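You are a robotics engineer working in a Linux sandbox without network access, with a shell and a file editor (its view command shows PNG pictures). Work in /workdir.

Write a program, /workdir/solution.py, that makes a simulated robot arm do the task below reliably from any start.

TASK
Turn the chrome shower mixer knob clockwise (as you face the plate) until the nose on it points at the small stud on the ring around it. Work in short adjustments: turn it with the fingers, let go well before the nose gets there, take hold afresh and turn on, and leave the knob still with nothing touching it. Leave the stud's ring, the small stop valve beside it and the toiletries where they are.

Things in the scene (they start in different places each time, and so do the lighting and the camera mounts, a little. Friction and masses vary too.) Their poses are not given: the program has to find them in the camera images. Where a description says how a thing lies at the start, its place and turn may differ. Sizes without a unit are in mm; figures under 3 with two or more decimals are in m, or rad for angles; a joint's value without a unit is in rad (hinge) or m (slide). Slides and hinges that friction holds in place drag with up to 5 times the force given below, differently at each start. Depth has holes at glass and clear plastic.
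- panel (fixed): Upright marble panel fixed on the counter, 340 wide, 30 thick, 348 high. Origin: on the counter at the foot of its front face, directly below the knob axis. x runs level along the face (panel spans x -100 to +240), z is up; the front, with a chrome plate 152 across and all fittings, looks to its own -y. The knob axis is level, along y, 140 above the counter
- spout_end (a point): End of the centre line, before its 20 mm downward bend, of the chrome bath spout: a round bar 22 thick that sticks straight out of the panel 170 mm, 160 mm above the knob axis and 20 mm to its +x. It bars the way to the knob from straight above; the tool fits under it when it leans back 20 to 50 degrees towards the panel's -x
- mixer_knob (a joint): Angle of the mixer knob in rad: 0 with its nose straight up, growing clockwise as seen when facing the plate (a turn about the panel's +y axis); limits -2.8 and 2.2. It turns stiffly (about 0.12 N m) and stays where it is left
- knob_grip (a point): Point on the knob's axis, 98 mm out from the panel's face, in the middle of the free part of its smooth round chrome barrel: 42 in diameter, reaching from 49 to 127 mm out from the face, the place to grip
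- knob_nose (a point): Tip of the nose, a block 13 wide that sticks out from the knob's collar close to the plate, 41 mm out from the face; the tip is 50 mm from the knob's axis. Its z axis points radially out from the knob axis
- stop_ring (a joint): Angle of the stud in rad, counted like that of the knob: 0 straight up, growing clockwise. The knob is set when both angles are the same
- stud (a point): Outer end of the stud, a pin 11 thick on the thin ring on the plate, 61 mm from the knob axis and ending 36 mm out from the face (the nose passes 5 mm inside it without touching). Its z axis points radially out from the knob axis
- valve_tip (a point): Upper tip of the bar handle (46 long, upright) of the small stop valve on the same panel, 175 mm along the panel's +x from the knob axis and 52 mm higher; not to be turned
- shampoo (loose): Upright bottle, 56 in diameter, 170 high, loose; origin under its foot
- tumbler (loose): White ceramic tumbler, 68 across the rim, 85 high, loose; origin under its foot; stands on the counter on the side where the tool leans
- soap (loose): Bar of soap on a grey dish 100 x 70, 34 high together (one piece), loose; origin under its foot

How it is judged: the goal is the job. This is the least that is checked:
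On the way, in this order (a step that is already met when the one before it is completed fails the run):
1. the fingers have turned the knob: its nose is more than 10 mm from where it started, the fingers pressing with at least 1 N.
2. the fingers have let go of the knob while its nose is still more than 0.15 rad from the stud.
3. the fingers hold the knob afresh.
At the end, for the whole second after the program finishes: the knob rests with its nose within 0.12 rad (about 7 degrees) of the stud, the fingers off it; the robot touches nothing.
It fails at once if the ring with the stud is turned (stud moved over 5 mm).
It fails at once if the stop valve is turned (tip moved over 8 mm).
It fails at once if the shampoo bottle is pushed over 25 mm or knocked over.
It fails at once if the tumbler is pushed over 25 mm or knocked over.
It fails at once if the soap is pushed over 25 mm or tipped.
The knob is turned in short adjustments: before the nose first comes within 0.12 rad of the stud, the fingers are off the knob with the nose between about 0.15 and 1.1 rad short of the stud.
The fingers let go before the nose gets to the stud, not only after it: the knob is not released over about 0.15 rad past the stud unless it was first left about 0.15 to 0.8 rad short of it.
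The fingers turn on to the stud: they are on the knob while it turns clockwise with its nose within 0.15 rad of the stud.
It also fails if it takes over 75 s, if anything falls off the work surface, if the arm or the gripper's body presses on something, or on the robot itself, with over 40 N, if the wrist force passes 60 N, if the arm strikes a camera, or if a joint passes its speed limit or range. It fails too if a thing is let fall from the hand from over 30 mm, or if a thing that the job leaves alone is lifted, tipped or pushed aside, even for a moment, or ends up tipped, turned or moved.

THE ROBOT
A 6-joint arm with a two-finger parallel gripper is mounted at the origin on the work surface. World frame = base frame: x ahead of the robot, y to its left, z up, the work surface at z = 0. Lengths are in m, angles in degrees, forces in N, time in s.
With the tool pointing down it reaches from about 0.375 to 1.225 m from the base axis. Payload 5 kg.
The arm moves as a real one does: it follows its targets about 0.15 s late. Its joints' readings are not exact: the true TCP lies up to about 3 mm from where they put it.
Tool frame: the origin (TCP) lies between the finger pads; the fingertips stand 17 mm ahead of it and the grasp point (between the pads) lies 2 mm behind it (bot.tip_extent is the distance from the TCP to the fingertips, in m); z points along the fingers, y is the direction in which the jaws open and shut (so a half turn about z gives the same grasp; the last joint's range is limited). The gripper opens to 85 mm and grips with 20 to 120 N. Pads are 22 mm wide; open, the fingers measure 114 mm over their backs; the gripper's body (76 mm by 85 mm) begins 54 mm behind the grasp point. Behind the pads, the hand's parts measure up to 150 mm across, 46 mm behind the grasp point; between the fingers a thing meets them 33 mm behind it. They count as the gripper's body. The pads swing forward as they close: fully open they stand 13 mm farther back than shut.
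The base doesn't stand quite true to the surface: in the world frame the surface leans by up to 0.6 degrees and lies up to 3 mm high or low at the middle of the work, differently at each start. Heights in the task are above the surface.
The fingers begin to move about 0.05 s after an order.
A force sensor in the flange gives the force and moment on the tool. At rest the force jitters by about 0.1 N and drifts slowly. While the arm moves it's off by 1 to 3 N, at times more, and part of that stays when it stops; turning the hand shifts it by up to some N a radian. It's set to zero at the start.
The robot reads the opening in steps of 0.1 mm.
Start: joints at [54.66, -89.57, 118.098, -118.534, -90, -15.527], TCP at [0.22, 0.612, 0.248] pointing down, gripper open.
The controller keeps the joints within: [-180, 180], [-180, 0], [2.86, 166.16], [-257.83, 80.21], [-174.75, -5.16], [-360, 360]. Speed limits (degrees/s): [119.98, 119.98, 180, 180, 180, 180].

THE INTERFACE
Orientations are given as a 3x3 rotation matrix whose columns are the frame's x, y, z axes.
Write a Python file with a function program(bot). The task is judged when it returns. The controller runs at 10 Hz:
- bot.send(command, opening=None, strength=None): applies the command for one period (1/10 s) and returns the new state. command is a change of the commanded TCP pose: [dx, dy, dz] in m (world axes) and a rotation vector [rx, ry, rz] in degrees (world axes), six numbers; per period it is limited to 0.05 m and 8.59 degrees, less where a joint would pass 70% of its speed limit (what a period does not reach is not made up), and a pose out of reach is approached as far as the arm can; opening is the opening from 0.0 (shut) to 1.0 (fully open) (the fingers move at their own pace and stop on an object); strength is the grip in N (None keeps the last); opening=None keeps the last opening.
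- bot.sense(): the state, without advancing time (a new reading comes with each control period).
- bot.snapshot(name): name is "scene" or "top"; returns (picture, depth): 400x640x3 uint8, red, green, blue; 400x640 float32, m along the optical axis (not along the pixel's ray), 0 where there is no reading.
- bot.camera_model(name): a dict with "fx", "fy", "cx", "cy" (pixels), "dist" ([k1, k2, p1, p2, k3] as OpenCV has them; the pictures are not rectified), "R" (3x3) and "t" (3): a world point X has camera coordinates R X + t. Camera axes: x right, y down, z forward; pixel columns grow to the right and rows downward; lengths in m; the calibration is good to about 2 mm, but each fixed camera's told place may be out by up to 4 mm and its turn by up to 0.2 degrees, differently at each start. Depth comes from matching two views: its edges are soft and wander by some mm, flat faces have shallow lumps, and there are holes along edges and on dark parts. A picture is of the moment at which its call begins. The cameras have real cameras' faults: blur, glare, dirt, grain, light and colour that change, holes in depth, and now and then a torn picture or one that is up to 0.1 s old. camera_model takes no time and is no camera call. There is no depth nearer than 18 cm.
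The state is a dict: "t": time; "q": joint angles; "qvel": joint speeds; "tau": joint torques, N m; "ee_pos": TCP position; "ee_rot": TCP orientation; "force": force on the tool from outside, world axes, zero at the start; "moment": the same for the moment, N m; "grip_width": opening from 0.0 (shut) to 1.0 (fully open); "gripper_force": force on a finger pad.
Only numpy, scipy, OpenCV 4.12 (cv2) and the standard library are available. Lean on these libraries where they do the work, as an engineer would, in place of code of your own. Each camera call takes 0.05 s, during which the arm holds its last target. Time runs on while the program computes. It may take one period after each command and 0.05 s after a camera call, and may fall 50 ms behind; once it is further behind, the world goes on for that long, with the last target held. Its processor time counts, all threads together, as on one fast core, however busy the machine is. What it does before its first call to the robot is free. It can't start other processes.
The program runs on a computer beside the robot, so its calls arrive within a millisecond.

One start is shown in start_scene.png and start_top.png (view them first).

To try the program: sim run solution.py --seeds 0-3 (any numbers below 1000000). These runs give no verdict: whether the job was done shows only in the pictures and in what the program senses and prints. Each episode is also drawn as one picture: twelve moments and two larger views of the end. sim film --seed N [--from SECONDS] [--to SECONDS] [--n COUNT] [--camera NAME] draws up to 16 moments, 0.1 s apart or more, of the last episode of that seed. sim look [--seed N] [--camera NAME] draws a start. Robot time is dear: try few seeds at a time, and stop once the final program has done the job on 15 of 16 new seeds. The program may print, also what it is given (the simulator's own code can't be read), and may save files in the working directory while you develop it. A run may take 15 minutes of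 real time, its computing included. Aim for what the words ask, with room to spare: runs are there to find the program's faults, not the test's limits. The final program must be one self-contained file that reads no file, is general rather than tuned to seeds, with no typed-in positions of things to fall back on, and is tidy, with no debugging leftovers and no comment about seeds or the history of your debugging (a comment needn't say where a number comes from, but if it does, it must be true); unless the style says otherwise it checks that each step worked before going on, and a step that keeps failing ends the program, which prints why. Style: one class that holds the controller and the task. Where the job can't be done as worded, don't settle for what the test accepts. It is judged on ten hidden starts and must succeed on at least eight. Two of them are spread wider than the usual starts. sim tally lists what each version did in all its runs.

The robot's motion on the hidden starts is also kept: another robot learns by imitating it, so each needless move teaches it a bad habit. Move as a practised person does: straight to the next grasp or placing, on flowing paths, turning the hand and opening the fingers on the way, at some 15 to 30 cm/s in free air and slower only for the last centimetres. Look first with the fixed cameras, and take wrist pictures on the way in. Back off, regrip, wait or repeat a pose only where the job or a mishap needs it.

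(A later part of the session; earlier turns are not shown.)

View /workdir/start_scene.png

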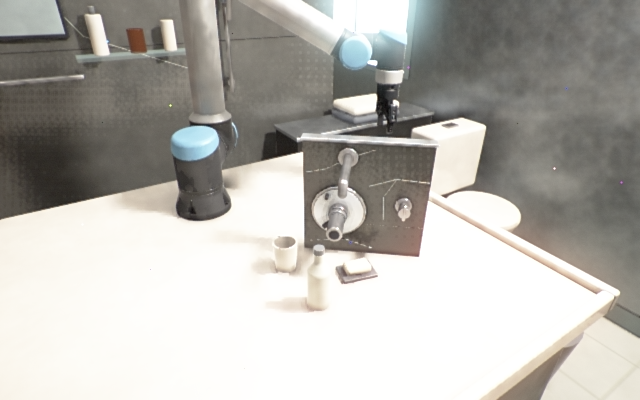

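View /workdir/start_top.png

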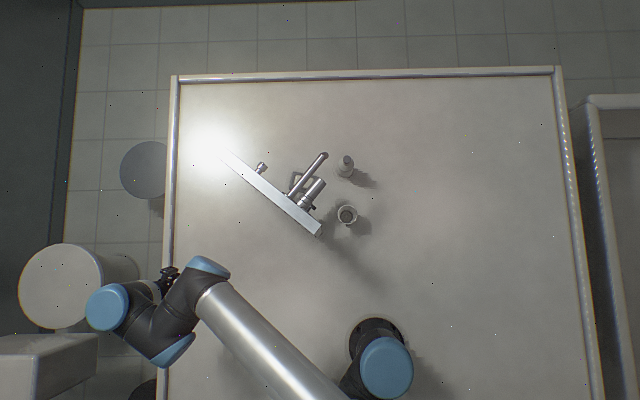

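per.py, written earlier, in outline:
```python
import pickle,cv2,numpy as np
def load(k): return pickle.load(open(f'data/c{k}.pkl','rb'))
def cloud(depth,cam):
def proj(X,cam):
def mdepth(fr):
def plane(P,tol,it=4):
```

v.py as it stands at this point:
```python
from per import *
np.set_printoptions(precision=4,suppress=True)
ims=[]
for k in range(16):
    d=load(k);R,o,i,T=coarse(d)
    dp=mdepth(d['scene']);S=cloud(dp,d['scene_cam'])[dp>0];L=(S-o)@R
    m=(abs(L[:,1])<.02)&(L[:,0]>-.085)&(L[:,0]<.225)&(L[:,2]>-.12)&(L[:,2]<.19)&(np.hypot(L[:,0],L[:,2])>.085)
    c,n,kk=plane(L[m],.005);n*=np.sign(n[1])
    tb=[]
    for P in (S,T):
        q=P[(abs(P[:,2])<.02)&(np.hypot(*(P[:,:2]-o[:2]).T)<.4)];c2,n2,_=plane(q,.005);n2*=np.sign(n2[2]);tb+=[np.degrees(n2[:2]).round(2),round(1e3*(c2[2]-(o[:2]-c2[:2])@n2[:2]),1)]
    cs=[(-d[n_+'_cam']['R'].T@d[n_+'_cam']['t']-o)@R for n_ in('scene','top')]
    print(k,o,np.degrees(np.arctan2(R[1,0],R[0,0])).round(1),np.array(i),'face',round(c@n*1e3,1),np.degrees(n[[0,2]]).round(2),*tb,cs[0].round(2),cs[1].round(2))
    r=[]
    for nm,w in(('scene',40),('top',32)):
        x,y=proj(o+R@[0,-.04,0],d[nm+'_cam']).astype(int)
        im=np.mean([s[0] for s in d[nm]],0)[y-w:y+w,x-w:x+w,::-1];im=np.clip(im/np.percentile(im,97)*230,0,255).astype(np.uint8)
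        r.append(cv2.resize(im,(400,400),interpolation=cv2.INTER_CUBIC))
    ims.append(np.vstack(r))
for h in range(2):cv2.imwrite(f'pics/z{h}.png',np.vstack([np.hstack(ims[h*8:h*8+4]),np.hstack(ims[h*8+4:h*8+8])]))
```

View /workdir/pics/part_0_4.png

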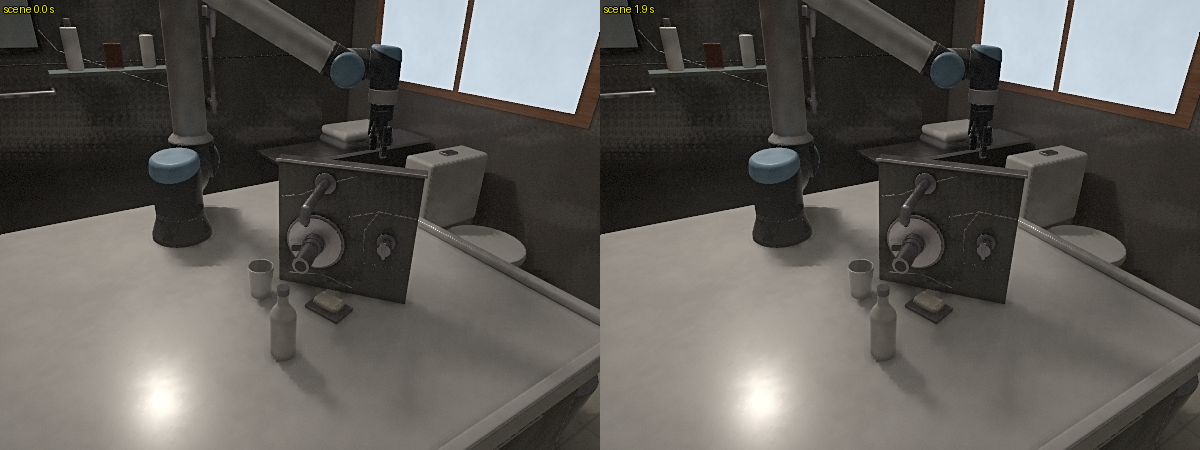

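```bash
cd /workdir; cat > geo.py <<'E'
from per import *
from scipy.ndimage import map_coordinates,gaussian_filter
from scipy.optimize import minimize
np.set_printoptions(precision=4,suppress=True,linewidth=160)
def pose(d):
    R,o,i,T=coarse(d)
    dp=mdepth(d['scene']);S=cloud(dp,d['scene_cam'])[dp>0];L=(S-o)@R
    m=(abs(L[:,1])<.02)&(L[:,0]>-.085)&(L[:,0]<.225)&(L[:,2]>-.12)&(L[:,2]<.19)&(np.hypot(L[:,0],L[:,2])>.085)
    c,n,kk=plane(S[m],.005);n*=np.sign(n@R[:,1])
    up=0
    for P in (S,T):
        q=P[(abs(P[:,2])<.02)&(np.hypot(*(P[:,:2]-o[:2]).T)<.4)];c2,n2,_=plane(q,.005);up=up+n2*np.sign(n2[2])
    up/=np.linalg.norm(up);y=n+R[:,1];y-=up*(y@up);y/=np.linalg.norm(y)
    return np.c_[np.cross(y,up),y,up],o,S,T
def samp(g,X,cam):
    p=proj(X,cam);return map_coordinates(g,[p[...,1],p[...,0]],order=1)
def ring(r,y,a,cx=0,cz=0): return np.stack([cx+r*np.sin(a),np.full_like(a,y),cz+r*np.cos(a)],-1)
E
cat > v.py <<'E'
from geo import *
from scipy.ndimage import zoom
out={}
acc={};
for k in range(16):
    d=load(k);R,o,S,T=pose(d);cam=d['scene_cam']
    g=np.mean([s[0] for s in d['scene']],(0,3));g=gaussian_filter(g,.5)
    # panel outline
    z=np.linspace(-.13,-.04,20);x=np.linspace(-.09,.23,60);z2=np.linspace(-.13,.03,30)
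    E=np.r_[np.c_[z*0-.1,z*0,z],np.c_[x,x*0,x*0-.14],np.c_[z2*0+.24,z2*0,z2]]
    N=np.r_[[[-1,0,0]]*20,[[0,0,-1]]*60,[[1,0,0]]*30]*.002
    def f(p): 
        q=np.array([p[0],p[1],p[2]])*1e-3
        return -np.sum(samp(g,o+(E+N+q)@R.T,cam)-samp(g,o+(E-N+q)@R.T,cam))
    b=min(((a,0,c) for a in range(-14,15,2) for c in range(-14,15,2)),key=f)
    r=minimize(lambda p:f([p[0],0,p[1]]),[b[0],b[2]],method='Nelder-Mead',options=dict(initial_simplex=np.array([b[0],b[2]])+np.array([[0,0],[1,0],[0,1]]))).x
    q=np.array([r[0],0,r[1]])*1e-3
    a=np.linspace(0,2*np.pi,48,endpoint=False)
    def fit(rad,y,a,w=.002):
        def h(p):
            oo=o+R@(q+np.array([p[0],0,p[1]])*1e-3)
            return (np.sum(samp(g,oo+ring(abs(rad)+w,y,a)@R.T,cam)-samp(g,oo+ring(abs(rad)-w,y,a)@R.T,cam)))*np.sign(rad)
        b=np.array(min(((a,c) for a in range(-6,7,2) for c in range(-6,7,2)),key=h))
        return minimize(h,b,method='Nelder-Mead',options=dict(initial_simplex=b+np.array([[0,0],[1,0],[0,1]]))).x
    e1=fit(.069,-.012,a);e2=fit(-.014,-.127,a)
    cs=(-cam['R'].T@cam['t']-o)@R
    print(k,r,'ring',e1,'end',e2,(cs[[0,2]]/cs[1]).round(2))
    out[k]=(R,o+R@(q+np.array([e1[0],0,e1[1]])*1e-3))
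    X,Z=np.meshgrid(np.arange(-.09,.09,.0004),np.arange(.09,-.09,-.0004))
    for y,e in((-.012,e1),(-.127,e2),(-.041,e1),(-.036,e1)):
        im=samp(g,o+(np.dstack([X,X*0+y,Z])+q+np.array([e[0],0,e[1]])*1e-3)@R.T,cam);acc.setdefault(y,[]).append(im/np.percentile(im,95)*220)
pickle.dump(out,open('poses.pk','wb'))
cv2.imwrite('pics/z.png',np.hstack([np.mean(acc[y],0) for y in(-.012,-.127)]))
rr=np.hypot(X,Z)
for y,rs in((-.012,np.arange(.06,.085,.001)),(-.127,np.arange(.008,.026,.001))):
    m=np.mean(acc[y],0)
    for nm,sel in(('right',X>.8*rr),('left',X<-.9*rr),('up',Z>.9*rr)):print(y,nm,[(int(round(r*1e3)),int(m[(abs(rr-r)<.0005)&sel].mean())) for r in rs])
cv2.imwrite('pics/z0.png',np.vstack([np.hstack(acc[-.041][i*4:i*4+4]) for i in range(4)]))
E
python3 v.py
```

View /workdir/pics/z.png

View /workdir/pics/z0.png

```text
0 [-2.8955  7.7728] ring [-1.1895 -2.2149] end [-0.4739 -1.7494] [-0.27 -0.57]
1 [-6.1481 -6.0883] ring [0.9718 0.6737] end [ 0.9897 -0.886 ] [ 0.21 -0.63]
2 [-1.105  -4.4137] ring [ 0.1561 -1.6051] end [ 0.4077 -1.1557] [-0.01 -0.5 ]
3 [-2.7856  7.5878] ring [-0.6906 -2.1828] end [-0.2353 -1.4852] [-0.26 -0.57]
4 [-3.0036  5.2673] ring [-0.6099 -3.3643] end [ 0.4251 -1.2415] [-0.27 -0.62]
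5 [-3.1005  0.4236] ring [ 0.187  -2.8362] end [ 0.8111 -1.5666] [-0.12 -0.62]
6 [-6.0762  4.2643] ring [-0.6024 -2.4547] end [-0.1253 -1.8272] [-0.18 -0.69]
7 [-9.9637  5.3412] ring [ 1.4226 -4.1742] end [ 0.7101 -2.1893] [ 0.15 -0.6 ]
8 [ 0.4269 -6.1091] ring [-0.3241 -0.6428] end [-0.3321 -0.2175] [ 0.01 -0.58]
9 [0.2929 4.443 ] ring [ 0.9419 -1.4966] end [ 0.4528 -1.7308] [-0.19 -0.57]
10 [-5.7622 -7.8449] ring [-1.8116 -1.3948] end [-2.0423 -0.386 ] [-0.28 -0.63]
11 [-2.5637 -8.6036] ring [-2.5976 -0.0547] end [-2.397   0.4002] [-0.13 -0.49]
12 [0.798  3.0041] ring [-0.7174 -1.9464] end [-0.732  -0.8674] [-0.17 -0.55]
13 [-7.7953  1.7096] ring [ 0.5749 -3.268 ] end [ 0.8889 -1.2128] [-0.06 -0.6 ]
14 [-6.398   2.5143] ring [ 0.0983 -0.8107] end [-0.1679 -1.2761] [ 0.17 -0.59]
15 [-2.0242 -1.3753] ring [-0.3932 -2.0609] end [-0.8211 -1.0743] [-0.17 -0.55]
-0.012 right [(60, 214), (61, 215), (62, 215), (63, 215), (64, 215), (65, 213), (66, 210), (67, 204), (68, 193), (69, 180), (70, 167), (71, 156), (72, 148), (73, 143), (74, 138), (75, 131), (76, 123), (77, 113), (78, 105), (79, 98), (80, 94), (81, 92), (82, 92), (83, 93), (84, 95), (85, 96)]
-0.012 left [(60, 210), (61, 212), (62, 213), (63, 214), (64, 214), (65, 212), (66, 208), (67, 201), (68, 189), (69, 176), (70, 163), (71, 153), (72, 143), (73, 134), (74, 124), (75, 114), (76, 106), (77, 100), (78, 96), (79, 95), (80, 96), (81, 97), (82, 99), (83, 100), (84, 101), (85, 102)]
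-0.012 up [(60, 176), (61, 176), (62, 176), (63, 177), (64, 178), (65, 179), (66, 180), (67, 179), (68, 176), (69, 168), (70, 158), (71, 148), (72, 142), (73, 141), (74, 143), (75, 147), (76, 152), (77, 154), (78, 152), (79, 144), (80, 133), (81, 123), (82, 113), (83, 108), (84, 104), (85, 104)]
-0.127 right [(8, 62), (9, 62), (10, 64), (11, 69), (12, 77), (13, 89), (14, 104), (15, 117), (16, 125), (17, 128), (18, 127), (19, 122), (20, 114), (21, 104), (22, 95), (23, 89), (24, 86), (25, 86)]
-0.127 left [(8, 62), (9, 63), (10, 65), (11, 70), (12, 79), (13, 92), (14, 107), (15, 120), (16, 128), (17, 131), (18, 130), (19, 125), (20, 116), (21, 106), (22, 97), (23, 91), (24, 88), (25, 86)]
-0.127 up [(8, 62), (9, 64), (10, 68), (11, 75), (12, 84), (13, 96), (14, 109), (15, 121), (16, 129), (17, 137), (18, 144), (19, 151), (20, 155), (21, 154), (22, 150), (23, 144), (24, 139), (25, 133)]
[ WARN:0@9.168] global loadsave.cpp:1063 imwrite_ Unsupported depth image for selected encoder is fallbacked to CV_8U.
```

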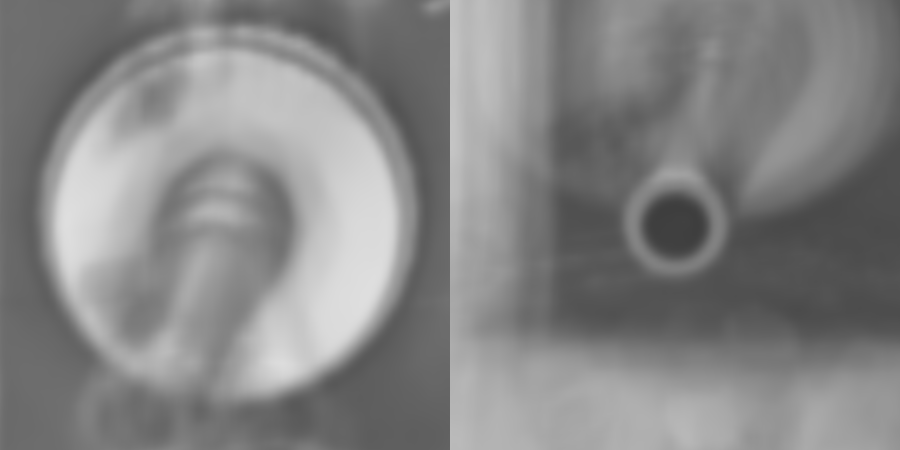

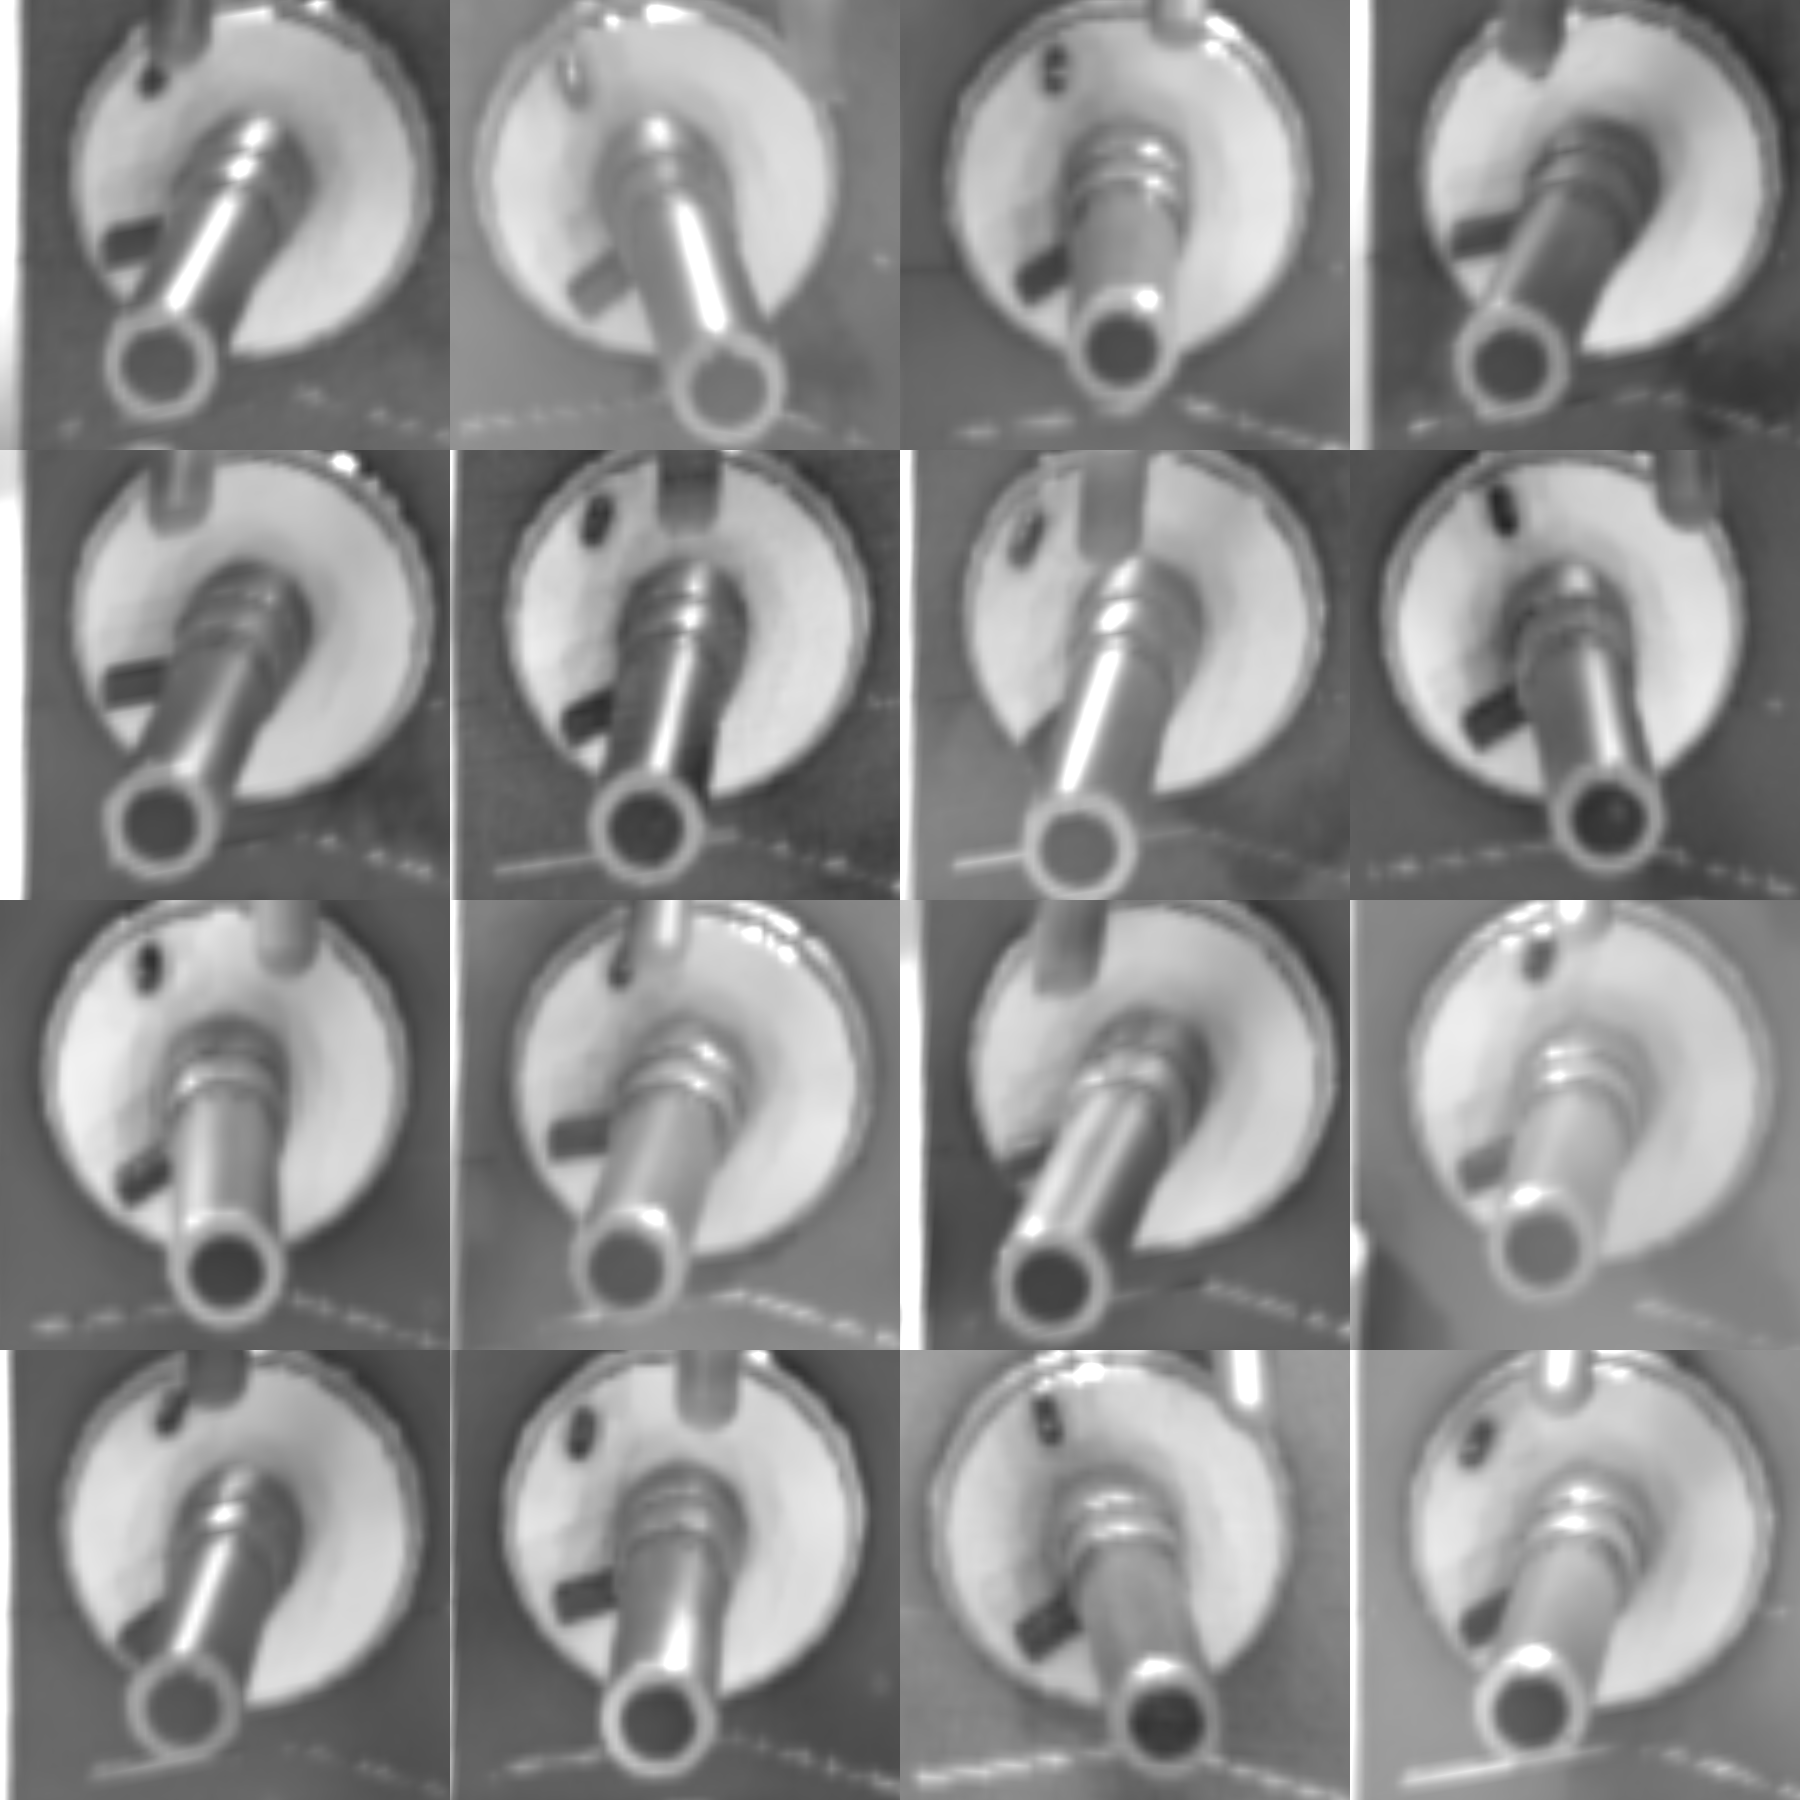

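```bash
cd /workdir; cat > v.py <<'E'
from geo import *
P=pickle.load(open('poses.pk','rb'))
A=[];B=[];C=[];D=[];out={}
for k in range(16):
    d=load(k);R,o=P[k];o=o+R@[0,0,.0007];cam=d['scene_cam']
    g=np.mean([s[0] for s in d['scene']],(0,3))
    X,Z=np.meshgrid(np.arange(-.03,.07,.00025),np.arange(.2,.08,-.00025))
    im=samp(g,o+np.dstack([X,X*0-.175,Z])@R.T,cam);A.append(im/np.percentile(im,95)*220)
    # top: register on barrel+spout
    cam=d['top_cam'];g=np.mean([s[0] for s in d['top']],(0,3));dp=mdepth(d['top'])
    R0,o0,_,T=coarse(d)
    X,Y=np.meshgrid(np.arange(-.09,.07,.0004),np.arange(.02,-.21,-.0004))
    o2=o0.copy();o2[2]=_[2]-.208
    im=samp(g,o2+np.dstack([X,Y,X*0+.16])@R.T,cam);B.append(im/np.percentile(im,95)*220)
    im=samp(g,o2+np.dstack([X,Y,X*0])@R.T,cam);C.append(im/np.percentile(im,95)*220)
    X,Y=np.meshgrid(np.arange(-.09,.05,.0004),np.arange(.0,-.14,-.0004))
    Q=o2+np.dstack([X,Y,X*0+.055])@R.T
    im=samp(g,Q,cam);lo,hi=np.percentile(im,[.5,95]);im=np.clip((im-lo)/(hi-lo)*220,0,255).astype(np.uint8)
    H=((cloud(dp,cam)-o2)@R)[...,2];H[dp==0]=-1
    p=np.round(proj(Q,cam)).astype(int);h=H[p[...,1],p[...,0]]
    c=cv2.applyColorMap(np.clip((h+.03)/.1*255,0,255).astype(np.uint8),cv2.COLORMAP_TURBO);c[h==-1]=0
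    D.append(np.hstack([cv2.cvtColor(im,cv2.COLOR_GRAY2BGR),c]))
def grid(m,step,ox,oy):
    m=cv2.cvtColor(np.clip(m,0,255).astype(np.uint8),cv2.COLOR_GRAY2BGR);m[oy%step::step,ox%step::step]=(0,0,255);m[oy%step+1::step,ox%step::step]=(0,0,255);cv2.circle(m,(ox,oy),3,(0,255,0));return m
a=grid(np.mean(A,0),40,200,160);b=grid(np.mean(B,0),25,275,475);c=grid(np.mean(C,0),25,225,50)
cv2.imwrite('pics/z.png',cv2.resize(np.hstack([np.pad(a,((0,b.shape[0]-a.shape[0]),(0,0),(0,0))),b,c]),None,fx=1.4,fy=1.4))
cv2.imwrite('pics/z0.png',np.vstack([np.hstack([D[j] for j in r]) for r in ((0,3,4),(10,9,12),(11,15,2),(5,6,7))]))
E
python3 v.py
```

View /workdir/pics/z.png

View /workdir/pics/z0.png

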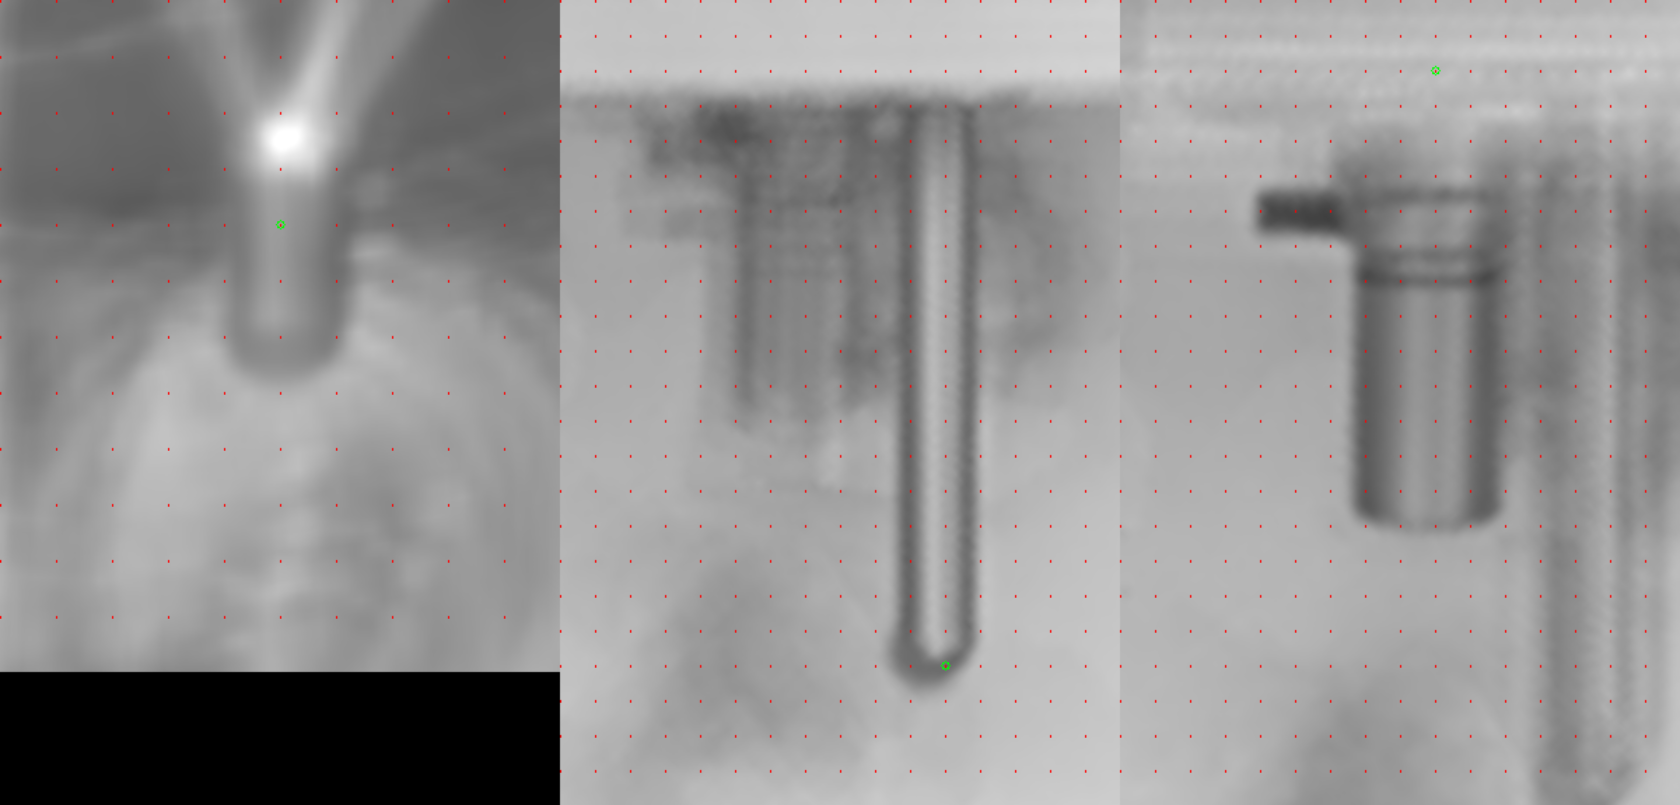

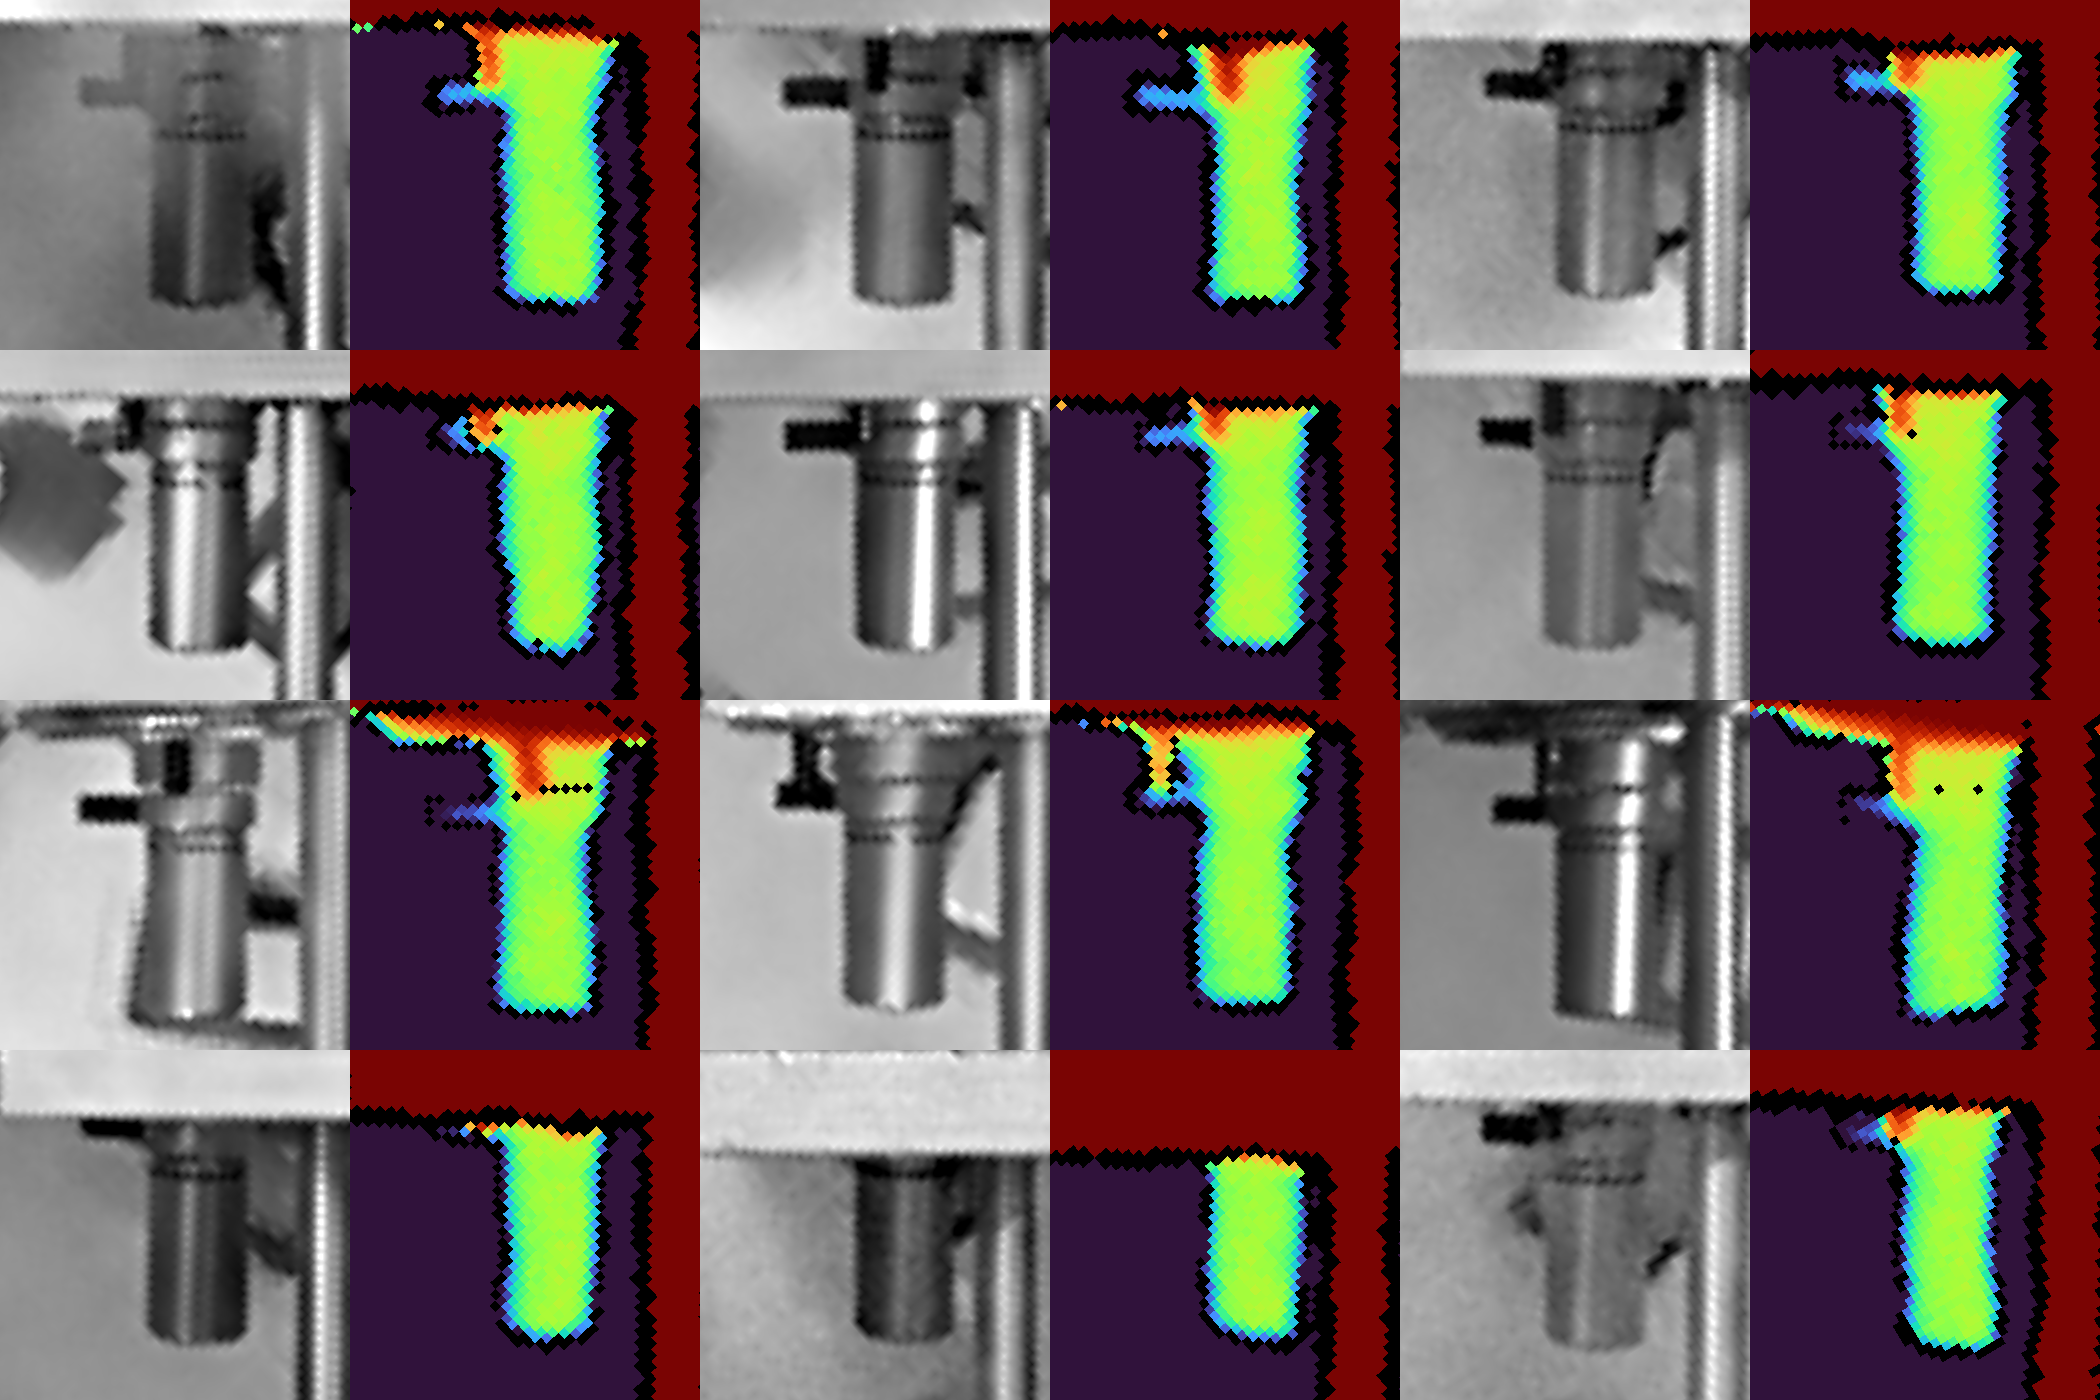

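```bash
cd /workdir; cat > kin.py <<'E'
import numpy as np
from scipy.spatial.transform import Rotation as Rot
from scipy.optimize import least_squares
DH=[(0,.1807,np.pi/2),(-.6127,0,0),(-.57155,0,0),(0,.17415,np.pi/2),(0,.11985,-np.pi/2),(0,.11655+.1555,0)]
def fks(q):
    T=np.diag([-1.,-1,1,1]);o=[]
    for (a,d,al),t in zip(DH,np.radians(q)):
        c,s,ca,sa=np.cos(t),np.sin(t),np.cos(al),np.sin(al)
        T=T@np.array([[c,-s*ca,s*sa,a*c],[s,c*ca,-c*sa,a*s],[0,sa,ca,d],[0,0,0,1]]);o.append(T)
    return o
Q0=np.array([54.66,-89.57,118.098,-118.534,-90,-15.527])
R0=np.array([[.33894,.94081,0],[.94081,-.33894,0],[0,0,-1]])
OFF=fks(Q0)[-1][:3,:3].T@R0
def ik(p,R,q0):
    def f(q):
        T=fks(q)[-1];return np.r_[T[:3,3]-p,.3*Rot.from_matrix(T[:3,:3]@OFF@R.T).as_rotvec()]
    return least_squares(f,q0,x_scale=50).x
if __name__=='__main__':
    import pickle
    np.set_printoptions(precision=3,suppress=True,linewidth=160)
    print(fks(Q0)[-1],OFF)
    P=pickle.load(open('poses.pk','rb'))
    for k in range(16):
        R,o=P[k];s=''
        for lean,back in((20,0),(50,0),(50,.08),(30,.15)):
            a=np.radians(lean);z=R@[np.sin(a),0,-np.cos(a)];y=R@[np.cos(a),0,np.sin(a)]
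            q=ik(o+R@[0,-.098,0]-back*z,np.c_[np.cross(y,z),y,z],np.array([0,-90,140,-140,-90,-130.]))
            w=(fks(q)[3][:3,3]-o)@R
            s+=f' | {q.round(0)[:5]} w1y {w[1]:.2f}'
        print(k,s)
E
python3 kin.py
```

```text
[[ 0.941 -0.339  0.     0.22 ]
 [-0.339 -0.941  0.     0.612]
 [ 0.    -0.    -1.     0.248]
 [ 0.     0.     0.     1.   ]] [[-0.  1. -0.]
 [-1. -0.  0.]
 [ 0.  0.  1.]]
0  | [ -11. -100.  146. -149.  -74.] w1y -0.01 | [ -27.  -94.  160. -182.  -45.] w1y 0.00 | [ -40. -122.  160. -141.  -41.] w1y 0.02 | [ -28. -126.  146. -122.  -62.] w1y 0.01
1  | [  -8.  -86.  132. -142.  -71.] w1y 0.02 | [ -20.  -82.  141. -156.  -40.] w1y 0.02 | [ -27.  -92.  141. -136.  -40.] w1y 0.02 | [ -20. -101.  131. -123.  -60.] w1y 0.02
2  | [  -3. -103.  149. -148.  -73.] w1y 0.00 | [ -22.  -99.  162. -170.  -42.] w1y 0.01 | [ -36. -128.  160. -122.  -40.] w1y 0.02 | [ -23. -130.  147. -115.  -61.] w1y 0.02
3  | [ -12.  -97.  144. -148.  -74.] w1y -0.00 | [ -28.  -92.  157. -178.  -45.] w1y 0.00 | [ -39. -115.  157. -144.  -41.] w1y 0.02 | [ -28. -121.  143. -124.  -62.] w1y 0.01
4  | [ -17.  -98.  144. -147.  -73.] w1y 0.00 | [ -33.  -93.  157. -172.  -42.] w1y 0.01 | [ -44. -115.  157. -137.  -40.] w1y 0.02 | [ -33. -121.  144. -120.  -61.] w1y 0.02
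5  | [ -12.  -87.  134. -148.  -73.] w1y 0.00 | [ -24.  -81.  146. -177.  -43.] w1y 0.01 | [ -32.  -94.  148. -157.  -41.] w1y 0.02 | [ -24. -105.  136. -131.  -61.] w1y 0.01
6  | [ -22.  -88.  134. -142.  -71.] w1y 0.01 | [ -35.  -84.  143. -156.  -41.] w1y 0.02 | [ -42.  -96.  143. -135.  -40.] w1y 0.02 | [ -35. -104.  132. -122.  -60.] w1y 0.02
7  | [  -6.  -89.  135. -144.  -72.] w1y 0.01 | [ -19.  -85.  146. -164.  -42.] w1y 0.02 | [ -27.  -98.  146. -142.  -40.] w1y 0.02 | [ -19. -107.  135. -124.  -61.] w1y 0.02
8  | [ -17.  -95.  141. -141.  -71.] w1y 0.02 | [ -32.  -92.  150. -145.  -40.] w1y 0.02 | [ -41. -104.  147. -120.  -41.] w1y 0.02 | [ -32. -112.  138. -114.  -60.] w1y 0.02
9  | [ -16.  -98.  144. -146.  -72.] w1y 0.01 | [ -32.  -93.  156. -168.  -41.] w1y 0.01 | [ -43. -114.  155. -134.  -40.] w1y 0.02 | [ -33. -120.  143. -120.  -60.] w1y 0.02
10  | [ -17.  -96.  144. -150.  -73.] w1y 0.00 | [ -32.  -89.  157. -177.  -43.] w1y 0.01 | [ -43. -111.  157. -144.  -41.] w1y 0.02 | [ -33. -119.  144. -125.  -62.] w1y 0.01
11  | [   5.  -94.  144. -156.  -78.] w1y -0.03 | [  -7.  -82.  157. -203.  -54.] w1y -0.02 | [ -17. -105.  162. -177.  -48.] w1y -0.01 | [  -7. -120.  146. -137.  -67.] w1y -0.01
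12  | [  -6.  -92.  140. -151.  -75.] w1y -0.01 | [ -19.  -85.  153. -187.  -47.] w1y -0.01 | [ -29. -104.  156. -162.  -43.] w1y 0.01 | [ -20. -114.  142. -132.  -63.] w1y 0.01
13  | [ -17.  -92.  139. -143.  -71.] w1y 0.01 | [ -31.  -89.  149. -156.  -40.] w1y 0.02 | [ -40. -102.  147. -131.  -40.] w1y 0.02 | [ -32. -110.  137. -120.  -60.] w1y 0.02
14  | [  -2.  -92.  138. -146.  -72.] w1y 0.01 | [ -16.  -87.  149. -166.  -41.] w1y 0.02 | [ -25. -102.  149. -142.  -40.] w1y 0.02 | [ -16. -110.  138. -124.  -61.] w1y 0.02
15  | [  -4.  -91.  140. -154.  -76.] w1y -0.02 | [ -16.  -81.  153. -195.  -50.] w1y -0.02 | [ -25. -100.  157. -173.  -45.] w1y -0.00 | [ -17. -113.  143. -137.  -65.] w1y -0.00
```

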